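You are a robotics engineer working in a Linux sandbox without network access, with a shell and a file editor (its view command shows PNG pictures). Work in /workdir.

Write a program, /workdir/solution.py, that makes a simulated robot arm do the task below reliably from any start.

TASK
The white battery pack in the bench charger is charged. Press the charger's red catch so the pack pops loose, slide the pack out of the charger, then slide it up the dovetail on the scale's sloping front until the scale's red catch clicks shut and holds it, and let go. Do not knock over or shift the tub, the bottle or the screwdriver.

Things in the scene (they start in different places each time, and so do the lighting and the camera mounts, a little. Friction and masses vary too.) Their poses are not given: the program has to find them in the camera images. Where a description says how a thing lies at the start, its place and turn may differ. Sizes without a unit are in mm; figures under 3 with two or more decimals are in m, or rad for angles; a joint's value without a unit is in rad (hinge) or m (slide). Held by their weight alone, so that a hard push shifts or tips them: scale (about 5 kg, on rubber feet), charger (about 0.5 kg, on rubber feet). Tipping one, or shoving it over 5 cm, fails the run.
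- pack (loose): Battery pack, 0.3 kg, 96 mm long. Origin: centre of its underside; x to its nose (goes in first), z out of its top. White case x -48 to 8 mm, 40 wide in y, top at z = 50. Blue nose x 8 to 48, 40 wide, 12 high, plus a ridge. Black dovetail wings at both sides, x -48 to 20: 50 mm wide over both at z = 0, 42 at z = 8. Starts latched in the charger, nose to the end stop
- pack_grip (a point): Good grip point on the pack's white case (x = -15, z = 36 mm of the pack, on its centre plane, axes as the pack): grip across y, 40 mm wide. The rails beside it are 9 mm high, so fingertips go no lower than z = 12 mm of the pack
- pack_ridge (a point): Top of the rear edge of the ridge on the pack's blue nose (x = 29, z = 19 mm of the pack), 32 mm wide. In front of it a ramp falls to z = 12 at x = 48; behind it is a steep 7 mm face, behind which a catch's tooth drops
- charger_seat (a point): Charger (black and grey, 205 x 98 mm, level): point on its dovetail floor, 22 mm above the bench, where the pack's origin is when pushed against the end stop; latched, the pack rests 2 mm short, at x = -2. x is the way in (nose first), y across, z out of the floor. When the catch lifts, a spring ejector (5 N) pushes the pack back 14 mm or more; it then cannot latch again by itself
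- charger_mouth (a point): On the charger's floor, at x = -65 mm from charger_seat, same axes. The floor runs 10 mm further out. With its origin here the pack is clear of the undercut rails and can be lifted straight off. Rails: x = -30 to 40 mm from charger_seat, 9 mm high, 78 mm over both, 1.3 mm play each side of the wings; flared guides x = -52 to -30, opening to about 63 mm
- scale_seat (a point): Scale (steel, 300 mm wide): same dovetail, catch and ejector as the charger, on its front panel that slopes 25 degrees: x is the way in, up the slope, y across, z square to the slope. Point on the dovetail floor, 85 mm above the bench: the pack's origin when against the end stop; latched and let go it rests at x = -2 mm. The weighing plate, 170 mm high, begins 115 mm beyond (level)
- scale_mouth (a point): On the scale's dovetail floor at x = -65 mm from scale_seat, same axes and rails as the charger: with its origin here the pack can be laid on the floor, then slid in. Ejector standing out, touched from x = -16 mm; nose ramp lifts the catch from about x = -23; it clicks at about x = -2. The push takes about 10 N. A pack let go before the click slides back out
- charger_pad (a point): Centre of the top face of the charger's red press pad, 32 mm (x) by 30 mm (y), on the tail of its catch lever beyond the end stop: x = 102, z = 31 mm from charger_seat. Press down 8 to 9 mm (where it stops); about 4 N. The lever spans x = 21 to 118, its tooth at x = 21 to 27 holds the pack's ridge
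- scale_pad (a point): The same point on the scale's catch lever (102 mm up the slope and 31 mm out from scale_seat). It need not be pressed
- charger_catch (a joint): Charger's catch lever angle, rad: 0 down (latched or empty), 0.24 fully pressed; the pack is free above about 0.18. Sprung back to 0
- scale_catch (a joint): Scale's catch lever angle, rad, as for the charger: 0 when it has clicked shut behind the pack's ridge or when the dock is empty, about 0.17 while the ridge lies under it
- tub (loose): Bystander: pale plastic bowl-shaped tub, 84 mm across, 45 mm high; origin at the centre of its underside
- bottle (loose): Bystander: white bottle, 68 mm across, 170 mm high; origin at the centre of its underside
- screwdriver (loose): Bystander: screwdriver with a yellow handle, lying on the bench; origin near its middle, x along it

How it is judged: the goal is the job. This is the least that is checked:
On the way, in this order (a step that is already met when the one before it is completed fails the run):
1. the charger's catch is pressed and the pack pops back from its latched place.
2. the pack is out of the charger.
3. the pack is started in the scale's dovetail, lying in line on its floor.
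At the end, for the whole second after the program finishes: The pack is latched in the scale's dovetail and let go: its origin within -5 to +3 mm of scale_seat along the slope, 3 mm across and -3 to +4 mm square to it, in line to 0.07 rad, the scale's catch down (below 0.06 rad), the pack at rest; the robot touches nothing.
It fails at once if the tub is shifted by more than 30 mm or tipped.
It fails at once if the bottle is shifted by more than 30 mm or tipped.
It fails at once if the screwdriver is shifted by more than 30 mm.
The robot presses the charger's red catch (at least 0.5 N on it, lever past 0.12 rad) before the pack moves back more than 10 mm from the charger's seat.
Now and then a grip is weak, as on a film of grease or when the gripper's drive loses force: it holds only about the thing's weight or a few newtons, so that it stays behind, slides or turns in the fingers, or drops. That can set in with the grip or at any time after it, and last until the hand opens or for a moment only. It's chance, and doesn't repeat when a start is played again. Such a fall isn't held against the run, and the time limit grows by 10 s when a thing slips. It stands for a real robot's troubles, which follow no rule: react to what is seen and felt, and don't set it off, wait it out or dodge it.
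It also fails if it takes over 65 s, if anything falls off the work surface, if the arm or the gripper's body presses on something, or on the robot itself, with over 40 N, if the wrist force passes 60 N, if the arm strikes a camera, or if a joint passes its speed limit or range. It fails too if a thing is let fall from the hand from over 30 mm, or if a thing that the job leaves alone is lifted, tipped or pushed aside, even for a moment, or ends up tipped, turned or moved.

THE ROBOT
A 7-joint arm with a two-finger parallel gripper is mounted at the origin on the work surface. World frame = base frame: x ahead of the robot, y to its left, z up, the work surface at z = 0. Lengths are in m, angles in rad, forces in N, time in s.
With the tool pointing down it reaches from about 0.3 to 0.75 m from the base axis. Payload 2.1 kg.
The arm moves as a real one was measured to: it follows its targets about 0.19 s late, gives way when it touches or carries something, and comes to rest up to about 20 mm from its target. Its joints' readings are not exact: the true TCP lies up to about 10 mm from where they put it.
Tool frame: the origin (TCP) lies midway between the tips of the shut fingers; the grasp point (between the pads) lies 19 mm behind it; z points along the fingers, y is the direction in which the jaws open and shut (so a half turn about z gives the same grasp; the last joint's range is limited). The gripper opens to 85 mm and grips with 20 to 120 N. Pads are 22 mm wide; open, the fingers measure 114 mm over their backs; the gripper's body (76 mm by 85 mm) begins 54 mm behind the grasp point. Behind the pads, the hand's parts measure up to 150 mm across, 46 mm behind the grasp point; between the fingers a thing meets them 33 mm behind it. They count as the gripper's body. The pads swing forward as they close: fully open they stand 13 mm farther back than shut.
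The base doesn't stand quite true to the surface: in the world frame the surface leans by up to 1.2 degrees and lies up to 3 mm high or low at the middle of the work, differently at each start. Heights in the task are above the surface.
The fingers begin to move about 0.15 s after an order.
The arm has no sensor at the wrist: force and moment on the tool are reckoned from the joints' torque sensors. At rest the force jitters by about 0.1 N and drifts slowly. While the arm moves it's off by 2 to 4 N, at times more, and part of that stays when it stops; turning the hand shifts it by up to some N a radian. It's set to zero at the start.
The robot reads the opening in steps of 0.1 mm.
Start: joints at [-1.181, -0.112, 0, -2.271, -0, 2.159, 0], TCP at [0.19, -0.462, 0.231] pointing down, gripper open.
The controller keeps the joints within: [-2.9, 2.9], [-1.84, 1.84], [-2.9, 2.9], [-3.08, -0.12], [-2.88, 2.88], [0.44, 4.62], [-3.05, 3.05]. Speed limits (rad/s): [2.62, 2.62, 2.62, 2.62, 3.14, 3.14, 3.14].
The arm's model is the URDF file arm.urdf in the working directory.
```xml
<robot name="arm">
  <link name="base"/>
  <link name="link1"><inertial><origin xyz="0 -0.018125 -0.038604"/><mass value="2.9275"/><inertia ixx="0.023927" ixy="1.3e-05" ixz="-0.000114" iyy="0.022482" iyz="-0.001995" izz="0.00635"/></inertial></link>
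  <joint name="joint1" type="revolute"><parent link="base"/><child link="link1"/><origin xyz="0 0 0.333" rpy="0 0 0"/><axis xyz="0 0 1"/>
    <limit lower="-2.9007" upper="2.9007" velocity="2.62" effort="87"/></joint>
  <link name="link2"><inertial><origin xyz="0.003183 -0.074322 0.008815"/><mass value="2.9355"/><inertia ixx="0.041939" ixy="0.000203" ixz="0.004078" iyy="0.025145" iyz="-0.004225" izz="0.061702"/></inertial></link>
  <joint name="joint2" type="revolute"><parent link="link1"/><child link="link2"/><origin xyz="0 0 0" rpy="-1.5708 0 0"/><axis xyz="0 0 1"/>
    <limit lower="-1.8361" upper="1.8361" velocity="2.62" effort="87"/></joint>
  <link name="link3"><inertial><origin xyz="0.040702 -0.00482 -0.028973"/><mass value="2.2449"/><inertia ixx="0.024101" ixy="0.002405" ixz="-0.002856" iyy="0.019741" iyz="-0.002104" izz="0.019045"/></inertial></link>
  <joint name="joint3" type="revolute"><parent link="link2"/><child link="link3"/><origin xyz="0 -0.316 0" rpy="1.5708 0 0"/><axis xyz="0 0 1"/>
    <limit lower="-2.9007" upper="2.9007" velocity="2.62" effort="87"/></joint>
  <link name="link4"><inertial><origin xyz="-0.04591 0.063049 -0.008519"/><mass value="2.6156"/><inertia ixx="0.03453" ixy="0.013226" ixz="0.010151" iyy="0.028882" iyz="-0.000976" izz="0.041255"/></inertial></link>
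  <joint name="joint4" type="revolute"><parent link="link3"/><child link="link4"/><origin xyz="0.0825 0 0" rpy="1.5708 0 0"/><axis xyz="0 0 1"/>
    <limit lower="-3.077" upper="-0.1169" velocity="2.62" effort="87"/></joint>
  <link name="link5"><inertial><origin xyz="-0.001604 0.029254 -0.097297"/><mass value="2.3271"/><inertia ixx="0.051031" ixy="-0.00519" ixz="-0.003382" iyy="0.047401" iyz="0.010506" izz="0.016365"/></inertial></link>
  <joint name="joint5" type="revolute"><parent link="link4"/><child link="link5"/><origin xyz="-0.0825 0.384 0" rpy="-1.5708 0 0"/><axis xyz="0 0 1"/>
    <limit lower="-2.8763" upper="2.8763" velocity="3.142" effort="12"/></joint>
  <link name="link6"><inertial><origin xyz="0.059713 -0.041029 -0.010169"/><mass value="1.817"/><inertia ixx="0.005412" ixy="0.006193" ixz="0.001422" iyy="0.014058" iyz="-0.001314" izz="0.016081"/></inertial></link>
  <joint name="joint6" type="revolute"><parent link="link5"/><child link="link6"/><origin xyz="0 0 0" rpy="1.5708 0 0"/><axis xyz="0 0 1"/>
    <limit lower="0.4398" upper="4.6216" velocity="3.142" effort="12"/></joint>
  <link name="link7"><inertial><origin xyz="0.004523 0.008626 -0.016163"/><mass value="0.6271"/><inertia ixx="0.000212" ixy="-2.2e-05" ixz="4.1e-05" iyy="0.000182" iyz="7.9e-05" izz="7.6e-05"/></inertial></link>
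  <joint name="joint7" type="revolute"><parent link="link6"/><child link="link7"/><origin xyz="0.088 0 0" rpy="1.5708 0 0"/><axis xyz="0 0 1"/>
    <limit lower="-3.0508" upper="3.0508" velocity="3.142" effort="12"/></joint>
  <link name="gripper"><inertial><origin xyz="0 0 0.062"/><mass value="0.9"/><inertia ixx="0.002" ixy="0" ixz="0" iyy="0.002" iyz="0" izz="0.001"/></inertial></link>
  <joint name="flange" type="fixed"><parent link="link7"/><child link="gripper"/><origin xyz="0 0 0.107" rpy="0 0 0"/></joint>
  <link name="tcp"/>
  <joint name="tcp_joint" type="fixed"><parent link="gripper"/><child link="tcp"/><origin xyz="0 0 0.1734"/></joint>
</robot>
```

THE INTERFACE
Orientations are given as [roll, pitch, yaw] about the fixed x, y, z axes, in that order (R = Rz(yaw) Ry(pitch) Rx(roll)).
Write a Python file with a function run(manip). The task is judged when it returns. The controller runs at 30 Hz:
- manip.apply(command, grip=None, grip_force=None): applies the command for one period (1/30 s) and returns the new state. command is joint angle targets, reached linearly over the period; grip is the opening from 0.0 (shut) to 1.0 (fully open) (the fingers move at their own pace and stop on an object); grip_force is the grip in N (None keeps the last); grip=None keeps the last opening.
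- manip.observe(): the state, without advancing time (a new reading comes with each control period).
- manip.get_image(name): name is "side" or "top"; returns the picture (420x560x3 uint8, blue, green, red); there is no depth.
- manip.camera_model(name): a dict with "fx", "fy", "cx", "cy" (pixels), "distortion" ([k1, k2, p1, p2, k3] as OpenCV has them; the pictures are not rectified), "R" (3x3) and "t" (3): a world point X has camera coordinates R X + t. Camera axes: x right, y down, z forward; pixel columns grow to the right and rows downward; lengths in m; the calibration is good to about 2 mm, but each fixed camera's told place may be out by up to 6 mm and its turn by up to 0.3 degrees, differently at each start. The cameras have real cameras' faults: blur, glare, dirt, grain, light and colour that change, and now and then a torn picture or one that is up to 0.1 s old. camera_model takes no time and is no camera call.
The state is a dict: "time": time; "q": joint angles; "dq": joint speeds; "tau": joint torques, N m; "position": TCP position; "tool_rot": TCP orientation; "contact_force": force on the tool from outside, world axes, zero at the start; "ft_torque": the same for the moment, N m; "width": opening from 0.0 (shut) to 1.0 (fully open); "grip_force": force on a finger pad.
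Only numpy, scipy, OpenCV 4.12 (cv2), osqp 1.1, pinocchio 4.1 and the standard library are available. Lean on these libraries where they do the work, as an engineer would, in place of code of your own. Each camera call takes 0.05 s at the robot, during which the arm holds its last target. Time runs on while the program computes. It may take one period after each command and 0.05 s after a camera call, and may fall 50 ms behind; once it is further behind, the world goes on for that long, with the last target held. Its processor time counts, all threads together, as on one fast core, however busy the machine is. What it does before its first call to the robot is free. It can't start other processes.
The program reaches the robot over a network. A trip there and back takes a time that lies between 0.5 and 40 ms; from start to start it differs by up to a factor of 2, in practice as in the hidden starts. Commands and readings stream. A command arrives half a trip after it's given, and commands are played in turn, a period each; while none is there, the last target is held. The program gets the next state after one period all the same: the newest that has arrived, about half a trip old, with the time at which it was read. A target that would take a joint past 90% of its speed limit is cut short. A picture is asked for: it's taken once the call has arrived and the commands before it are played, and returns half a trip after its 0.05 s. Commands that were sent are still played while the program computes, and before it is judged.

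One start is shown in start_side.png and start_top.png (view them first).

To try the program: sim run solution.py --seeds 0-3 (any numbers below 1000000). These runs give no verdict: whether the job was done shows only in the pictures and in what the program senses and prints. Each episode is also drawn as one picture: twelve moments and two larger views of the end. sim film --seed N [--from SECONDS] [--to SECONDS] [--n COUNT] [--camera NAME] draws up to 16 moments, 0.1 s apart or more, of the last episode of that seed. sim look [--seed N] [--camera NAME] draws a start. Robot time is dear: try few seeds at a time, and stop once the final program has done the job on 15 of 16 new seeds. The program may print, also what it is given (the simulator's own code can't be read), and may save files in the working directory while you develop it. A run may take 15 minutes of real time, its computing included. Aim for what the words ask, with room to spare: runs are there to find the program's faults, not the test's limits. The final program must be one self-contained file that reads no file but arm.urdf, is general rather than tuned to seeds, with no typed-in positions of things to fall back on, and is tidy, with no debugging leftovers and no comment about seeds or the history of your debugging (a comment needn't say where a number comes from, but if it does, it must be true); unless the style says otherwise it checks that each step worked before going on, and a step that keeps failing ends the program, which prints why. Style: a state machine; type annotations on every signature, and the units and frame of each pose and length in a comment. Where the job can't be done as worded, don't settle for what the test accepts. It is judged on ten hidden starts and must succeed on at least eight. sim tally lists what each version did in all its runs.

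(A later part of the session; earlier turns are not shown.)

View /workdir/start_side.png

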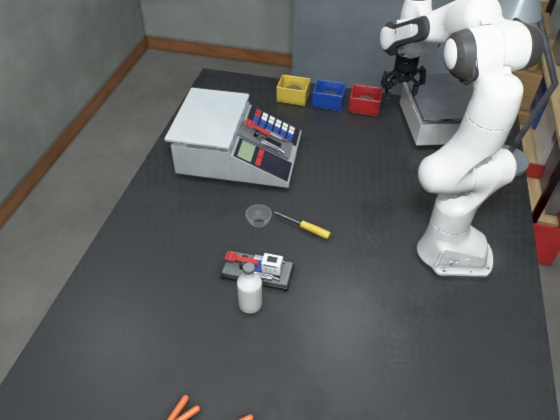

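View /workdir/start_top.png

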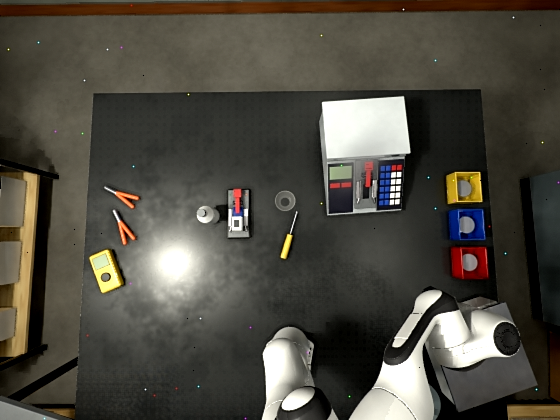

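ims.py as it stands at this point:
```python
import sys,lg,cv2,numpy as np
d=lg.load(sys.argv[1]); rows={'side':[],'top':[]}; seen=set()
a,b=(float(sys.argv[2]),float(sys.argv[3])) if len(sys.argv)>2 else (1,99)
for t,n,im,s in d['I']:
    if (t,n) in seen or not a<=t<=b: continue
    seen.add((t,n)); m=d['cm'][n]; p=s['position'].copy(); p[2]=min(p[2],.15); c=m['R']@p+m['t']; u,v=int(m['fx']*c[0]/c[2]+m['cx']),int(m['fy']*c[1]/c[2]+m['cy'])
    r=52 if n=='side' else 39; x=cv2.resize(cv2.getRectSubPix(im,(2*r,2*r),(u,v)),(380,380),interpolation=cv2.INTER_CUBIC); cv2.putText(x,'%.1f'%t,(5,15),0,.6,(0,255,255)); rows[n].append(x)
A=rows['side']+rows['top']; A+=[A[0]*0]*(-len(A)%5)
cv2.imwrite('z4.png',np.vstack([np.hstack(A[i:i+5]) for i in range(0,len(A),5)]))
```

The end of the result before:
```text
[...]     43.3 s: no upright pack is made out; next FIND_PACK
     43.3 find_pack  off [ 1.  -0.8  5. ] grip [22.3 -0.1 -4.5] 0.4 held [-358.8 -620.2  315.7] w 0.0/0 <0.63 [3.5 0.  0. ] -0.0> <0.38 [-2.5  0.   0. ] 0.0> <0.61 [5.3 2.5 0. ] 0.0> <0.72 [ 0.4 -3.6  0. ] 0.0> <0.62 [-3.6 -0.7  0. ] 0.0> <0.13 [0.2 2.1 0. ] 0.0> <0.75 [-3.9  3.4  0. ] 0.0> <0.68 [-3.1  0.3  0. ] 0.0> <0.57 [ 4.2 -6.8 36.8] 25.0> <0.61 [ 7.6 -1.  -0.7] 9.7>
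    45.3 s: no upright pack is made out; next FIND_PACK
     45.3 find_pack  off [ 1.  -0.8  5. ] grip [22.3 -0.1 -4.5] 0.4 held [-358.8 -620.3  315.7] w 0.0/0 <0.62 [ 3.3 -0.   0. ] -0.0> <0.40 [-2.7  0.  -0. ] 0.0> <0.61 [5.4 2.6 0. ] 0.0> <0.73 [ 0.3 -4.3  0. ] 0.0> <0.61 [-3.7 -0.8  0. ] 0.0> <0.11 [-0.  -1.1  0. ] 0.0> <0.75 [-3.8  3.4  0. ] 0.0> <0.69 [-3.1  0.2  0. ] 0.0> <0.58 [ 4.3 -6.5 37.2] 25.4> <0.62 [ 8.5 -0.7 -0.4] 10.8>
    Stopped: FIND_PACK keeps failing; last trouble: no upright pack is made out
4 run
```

```bash
cd /workdir; python3 ims.py 219 19 31; cp z4.png z1.png; python3 ims.py 590 23 37; cp z4.png z2.png; python3 ims.py 993 13 35; cp z4.png z3.png; sim film --seed 19 --from 23.5 --to 30.1 --n 16 --camera side; sim film --seed 22 --from 27 --to 35 --n 16 --camera side
```

```text
picture: /workdir/pics/part_1_19.png
picture: /workdir/pics/part_2_22.png
```

View /workdir/pics/part_1_19.png

View /workdir/z1.png

View /workdir/z2.png

View /workdir/z3.png

View /workdir/pics/part_2_22.png

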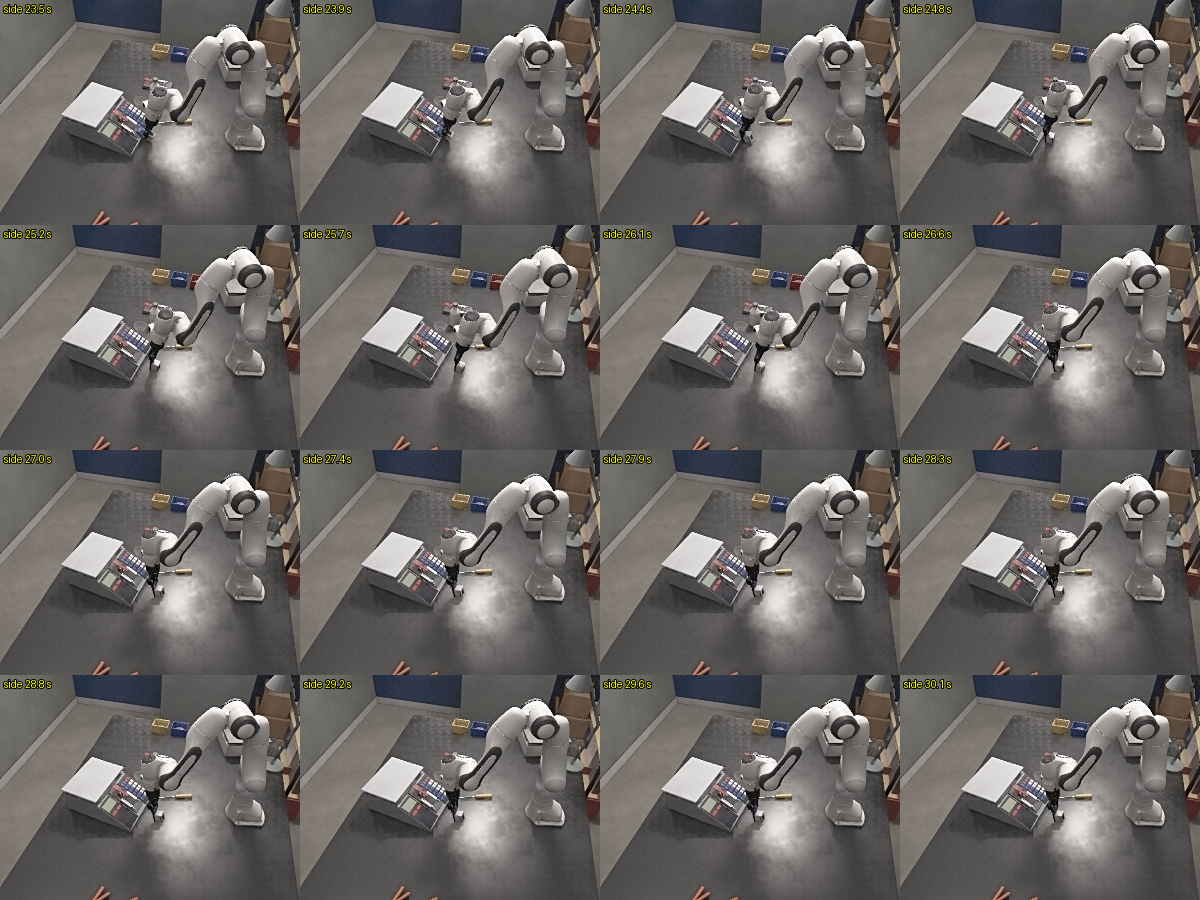

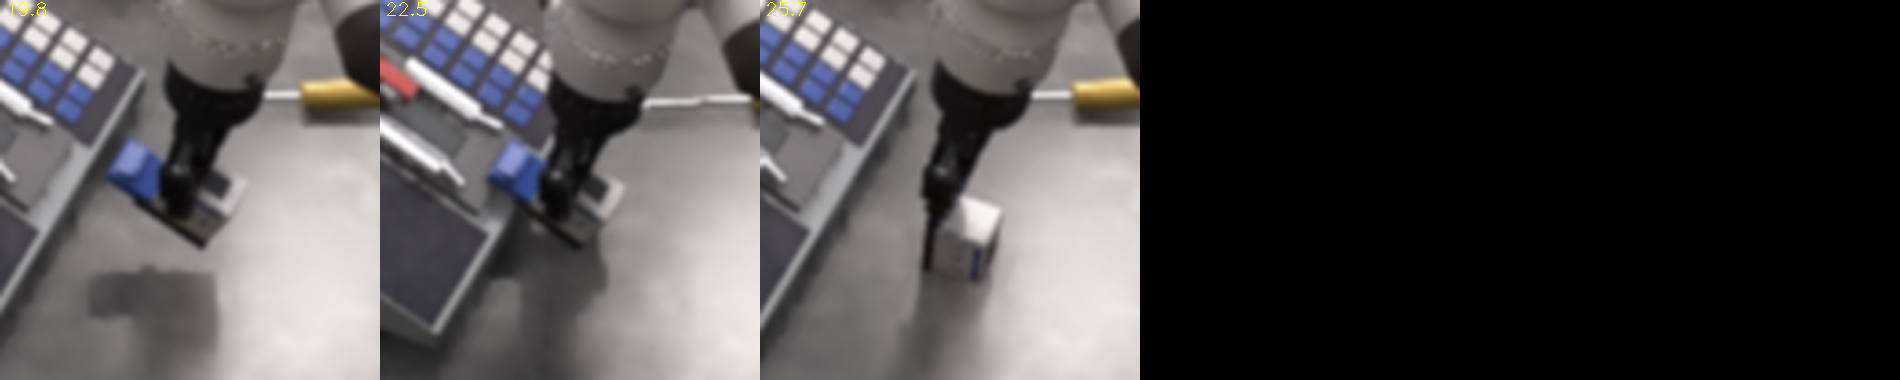

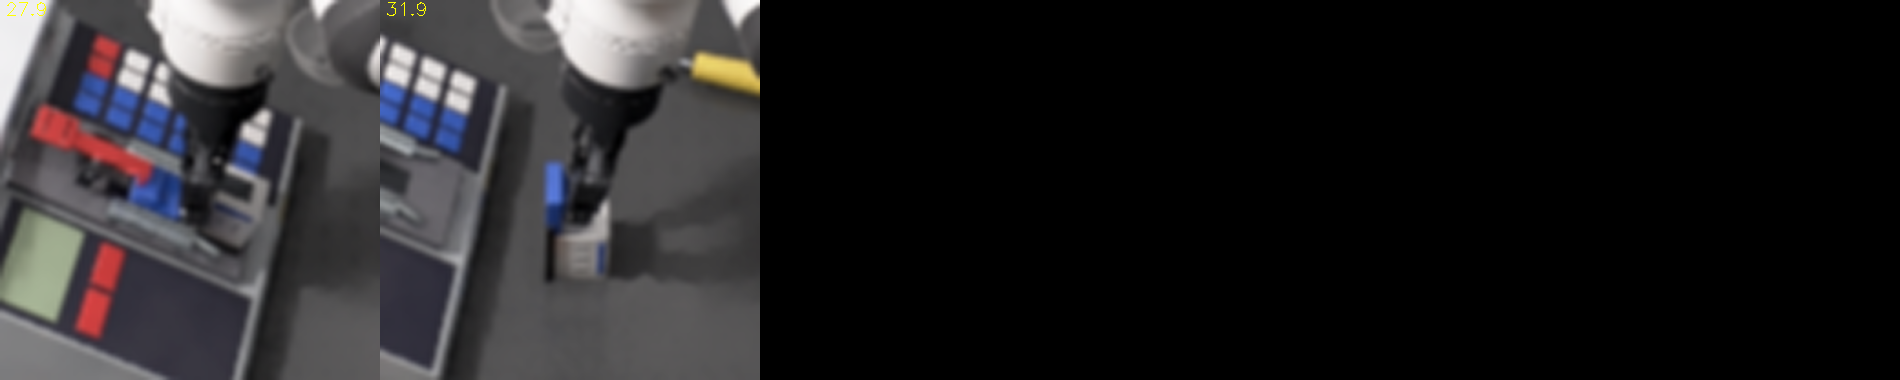

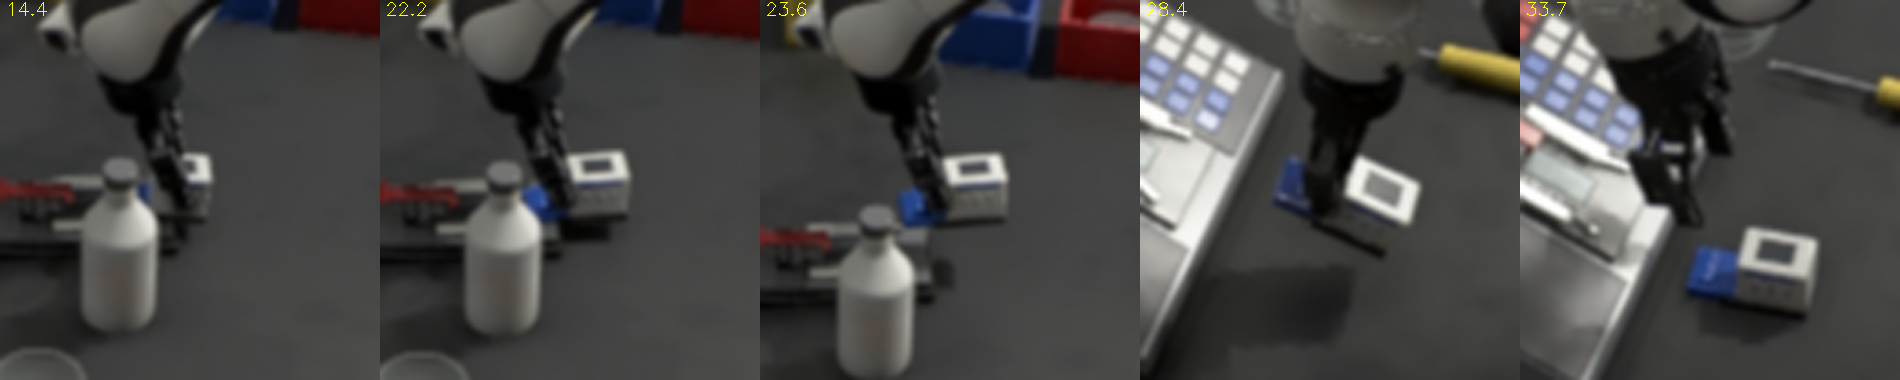

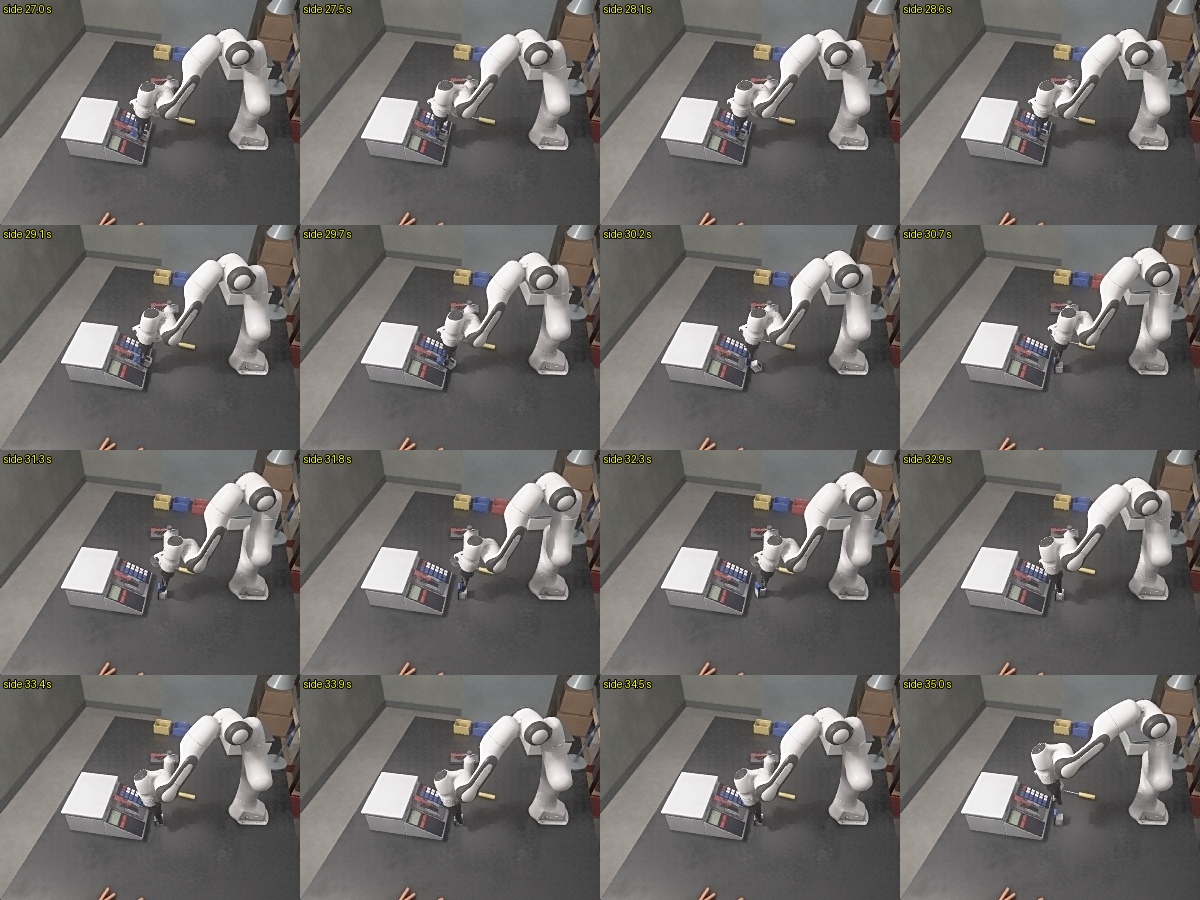

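```bash
cd /workdir; cat lg.py plot.py | head -50; ls logs | tail -14
cat > a14.py <<'E'
import lg,glob,numpy as np,sys
np.set_printoptions(precision=1,suppress=True,linewidth=220)
for fn in sorted(glob.glob('logs/*.pkl'))[-int(sys.argv[1]):]:
    d=lg.load(fn); M=d['M']; S=d['K']['S'] if isinstance(d['K'],dict) else d['K'][0]['S']
    for (t0,n),(t1,n2) in zip(M,M[1:]):
        if n!='slide_in': continue
        L=[s for s in d['L'] if t0<=s['time']<=t1]; R=S[:3,:3]
        P=np.array([s['position'] for s in L])@R*1e3; F=np.array([s['contact_force'] for s in L])@R
        x=P[:,0]-P[-1,0]; g=np.arange(-54,1,3)
        print(fn[-14:],n2); f=np.interp(g,np.maximum.accumulate(x),-F[:,0]); print(' F',f-f[2:8].mean()); z=np.interp(g,np.maximum.accumulate(x),P[:,2]-P[0,2]); print(' z',z)
print(g)
E
python3 a14.py 12
```

```text
import pickle,glob
def load(fn):
    if not fn.endswith('.pkl'): fn=sorted(glob.glob('logs/*_%s.pkl'%fn))[-1]
    d=dict(L=[],I=[],M=[],K={},cm={}); f=open(fn,'rb')
    while 1:
        try: k,v=pickle.load(f)
        except Exception: return d
        d[k].update(v) if k in('K','cm') else d[k].append(v)
import cv2,numpy as np
COL=[(0,0,220),(0,150,0),(220,0,0),(0,140,220),(200,0,200),(160,160,0),(0,0,0)]
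def plot(fn,t,panels,marks=(),W=1900,H=230):
    ims=[]
    for name,Y in panels:
        Y=np.array(Y,float).reshape(len(t),-1); im=np.full((H,W,3),255,np.uint8)
        lo,hi=np.nanmin(Y),np.nanmax(Y); d=(hi-lo)*.05+1e-9; lo-=d;hi+=d
        X=lambda x:60+(np.array(x)-t[0])/(t[-1]-t[0])*(W-70); Z=lambda y:H-1-(y-lo)/(hi-lo)*(H-1)
        s=10**np.floor(np.log10((hi-lo)/3)); s*=[1,2,5][int(np.searchsorted([2,5],(hi-lo)/3/s,'right'))]
        for y in np.arange(np.ceil(lo/s)*s,hi,s): cv2.line(im,(60,int(Z(y))),(W,int(Z(y))),(220,)*3); cv2.putText(im,'%.4g'%(round(y,6)),(2,int(Z(y))+4),0,.45,(0,0,0))
        for x in np.arange(np.ceil(t[0]),t[-1]): cv2.line(im,(int(X(x)),0),(int(X(x)),H),(230,)*3); cv2.putText(im,'%d'%x,(int(X(x)),H-4),0,.4,(0,0,0))
        for k,(x,n) in enumerate(marks):
            if t[0]<=x<=t[-1]: cv2.line(im,(int(X(x)),0),(int(X(x)),H),(130,)*3); cv2.putText(im,n,(int(X(x))+2,28+12*(k%2)),0,.4,(60,60,60))
        for j in range(Y.shape[1]): cv2.polylines(im,[np.stack([X(t),Z(Y[:,j])],1).astype(np.int32)],False,COL[j],1,cv2.LINE_AA)
        cv2.putText(im,name,(70,14),0,.5,(0,0,0)); im[-1]=0; ims.append(im)
    cv2.imwrite(fn,np.vstack(ims))
062901_526.pkl
062902_122.pkl
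062902_679.pkl
062902_709.pkl
063215_298.pkl
063215_508.pkl
063215_526.pkl
063216_586.pkl
063353_725.pkl
063354_757.pkl
063615_219.pkl
063615_536.pkl
063615_590.pkl
063615_993.pkl
062902_679.pkl test_latch
 F [-2.2 -3.  -0.7 -0.1  0.5  0.1 -0.   0.2 -0.1 -0.3 -0.1  2.7  2.8  5.2 12.5 13.4 13.6 14.2 16.4]
 z [0.9 1.  0.6 0.6 0.6 0.5 0.7 0.9 0.9 0.9 0.9 1.3 1.5 1.3 1.9 1.8 1.6 1.3 1.2]
062902_709.pkl test_latch
 F [-1.9 -1.7 -1.1 -0.1  0.4  0.9  0.2 -0.4 -0.4  0.1  0.1  1.7  0.6  2.9  6.   7.4  6.2  6.5 15.8]
 z [0.2 0.1 0.3 0.6 0.7 0.8 0.8 0.8 0.9 1.1 1.2 1.5 1.8 1.8 2.3 2.1 2.  1.8 2.6]
063215_298.pkl test_latch
 F [-1.2 -1.1  4.6 -0.1 -1.1 -0.7 -0.9 -1.7 -1.9 -2.1 -1.1  0.7  2.   2.4  6.5  6.4  7.3  6.  11. ]
 z [-0.1 -0.1  0.4  0.6  0.8  1.   1.3  1.6  1.6  0.6 -0.1 -0.2 -0.2 -0.2  0.1 -0.1 -0.2 -0.2  0.2]
063215_508.pkl test_latch
 F [-0.6 -0.6 -0.7 -0.2  0.1  0.1 -0.   0.7  0.1 -0.4  0.2  1.4  1.2  1.7  6.9  6.8  6.6  5.6 10.5]
 z [ 0.   0.  -0.1 -0.1 -0.1 -0.1 -0.1 -0.1 -0.1 -0.1 -0.1 -0.1  0.1 -0.   0.3  0.1  0.   0.   0.5]
063215_526.pkl test_latch
 F [-1.7 -2.4 -1.4 -0.3  0.3  0.7  0.3  0.3  0.5 -0.1 -0.2  1.1  1.5  3.3  6.7  6.8  6.9  6.4 11.2]
 z [-0.2 -0.2 -0.2 -0.2 -0.2 -0.2 -0.2 -0.1 -0.1 -0.1 -0.1 -0.   0.2  0.1  0.6  0.4  0.1 -0.1  0.5]
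063216_586.pkl test_latch
 F [-1.1 -0.5 -0.   0.4 -0.3 -0.3 -0.2  0.5  0.1 -0.7 -0.2  0.4  2.3  4.   5.2  6.2  6.4  6.1  9.9]
 z [ 0.4 -0.1 -0.1  0.   0.   0.   0.1  0.1  0.1  0.1  0.2  0.2  0.5  0.4  0.9  0.7  0.5  0.4  1. ]
063353_725.pkl test_latch
 F [ 0.8  0.9  0.9  0.4  0.1 -0.4 -0.4 -0.6 -0.2  0.1 -0.3  2.4  1.8  3.8  7.9  7.9  7.   7.6 12.8]
 z [-0.4 -0.6 -0.6 -0.3 -0.1  0.   0.1  0.2  0.3  0.3  0.4  0.6  1.1  0.9  1.6  1.4  1.2  1.   1.5]
063615_536.pkl test_latch
 F [-2.1 -2.2  7.  -0.1 -1.9 -2.4 -1.9 -0.8 -0.4 -2.   0.4 -0.1  0.1  0.9  5.1  7.   6.5  5.6 10.5]
 z [-0.1 -0.2  0.6  0.8  0.9  1.2  1.6  1.8  1.6  0.8 -0.2 -0.1 -0.  -0.1  0.5  0.4  0.2  0.1  0.4]
063615_590.pkl withdraw
 F [-0.7 -1.  -0.7 -0.7  0.8 -0.  -0.1  0.7 -0.2 -0.8 -0.8 -1.1 -0.7  0.1  0.9  1.2  0.5  0.5  1.9]
 z [ 0.1 -0.1 -0.2 -0.4 -0.3 -0.3 -0.3 -0.3 -0.3 -0.3 -0.3 -0.2 -0.3 -0.7 -1.1 -1.2 -1.2 -1.2 -1.2]
063615_993.pkl test_latch
 F [ 0.3 -0.4 -0.7 -0.7 -0.3 -0.   0.6  1.2  0.8  1.2  3.4  3.3  7.8  7.6  7.6  9.   9.5 10.7 13.5]
 z [0.2 0.3 0.6 0.8 0.8 0.8 0.8 0.5 0.6 0.6 0.9 0.8 1.4 2.1 2.9 3.1 3.2 3.1 3.2]
[-54 -51 -48 -45 -42 -39 -36 -33 -30 -27 -24 -21 -18 -15 -12  -9  -6  -3   0]
```

```bash
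cd /workdir; cat bench.py b2.py
```

```text
from ov import *
import os
DOWN=Pose(pin.rpy.rpyToMatrix(np.pi,0,0),np.zeros(3)); GRIP=pose_of((-.016,0,.036),0,-.3)*DOWN*pose_of((0,0,.019))
tp=lambda s:Pose(pin.rpy.rpyToMatrix(*s['tool_rot']),s['position'])
def cases(f):
    d=lg.load(f); M={}
    for t,n in d['M']: M[n]=t
    new='survey' in M; T=[t for t,n in d['M']]
    st=lambda t:min(d['L'],key=lambda l:abs(l['time']-t))
    def ims(n,t):
        I=[i for i in d['I'] if i[1]==n]; t0=min((i[0] for i in I),key=lambda x:abs(x-t)); I=[i for i in I if i[0]==t0]; return [i[2] for i in I],I[0][3]
    V=[mk(ims(n,0)[0][-7:],d['cm'][n]) for n in('top','side')]; L=survey(*V); S=L.scale; out=[]
    if f.endswith('061822_709.pkl'): M['test_latch']=28.7; M['lay']=20.5
    if not new and f[-6:-4] in('88',) or '060411_298' in f: return []
    e=tp(st(M['test_latch' if new else 'tug']))
    ts=[('porch',M['lay']),('lay',M['slide_in']-1.4)] if new else [('porch',M['hover']),('lay',M['in']),('in',M['tug'])]
    if 'release' in M or not new: ts.append(('end',99))
    if '061822_709' in f: ts.append(('in',29.1))
    for nm,t in ts:
        I,s=ims('side',t); v=mk(I,d['cm']['side']); v.from_world=V[1].from_world
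        H=displaced(tp(s),np.r_[(S*GRIP).translation-e.translation,0,0,0]); P=H*GRIP.inverse()
        if nm=='lay': dd=np.r_[-S.rotation[:,2]*S.actInv(P.act(np.array([.035,0,0])))[2],0,0,0]; P=displaced(P,dd); H=displaced(H,dd)
        if nm=='end': P=S*pose_of((-.002,0,0))
        out.append((f[5:-4],nm,v,np.median(I,0).astype(np.float32),L,H,P))
    return out
if __name__=='__main__':
    from multiprocessing import Pool
    pickle.dump(sum(Pool(4).map(cases,[f for f in sorted(glob.glob('logs/*.pkl')) if '526' not in f]),[]),open('bench.pkl','wb'))
from ov import *
import vis
B=pickle.load(open('bench.pkl','rb'))
def one(b):
    f,nm,v,im,L,H,P=b; R=[]
    for sh in ((.005,.004),(-.013 if nm in('in','end') else -.005,-.005)):
        d=np.r_[P.rotation@[sh[0],sh[1]*(nm=='lay'),sh[1]*(nm=='porch')],0,0,0]; G=displaced(P,d); Hh=displaced(H,d*.5)
        fr={'porch':{'x':6,'z':6,'pitch':7},'lay':{'x':4,'y':5,'pitch':3}}.get(nm,{'x':9})
        Q,l=align([v],(PACK,G),G.rotation,fr,L.scenery,L.screens+[(HAND,Hh)])
        n=np.array([.03,0,0]); e=P.actInv(Q.act(n))-n
        if nm=='lay': r=P.actInv(v.from_world.inverse().translation); e=e-r*e[2]/r[2]
        R.append(np.r_[e*1e3,np.degrees(rise_of(P.inverse()*Q)),l*100])
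    return np.array(R),overlay(v,im,[(PACK,Q),(HAND,Hh)],P.translation+[0,0,.03],30,320)
from multiprocessing import Pool
R=Pool(4).map(one,B)
for k in('porch','lay','in','end'):
    A=np.concatenate([r[0] for r,b in zip(R,B) if b[1]==k]); print(k,'mean',A.mean(0),'sd',A.std(0),'max',np.abs(A).max(0),'minlike %.0f'%A[:,4].min())
    if len(sys.argv)>1:
        for r,b in zip(R,B):
            if b[1]==k: print('   ',b[0],*r[0])
sheet([r[1] for r,b in zip(R,B) if b[1] in('lay','end')],'z1.png')
```

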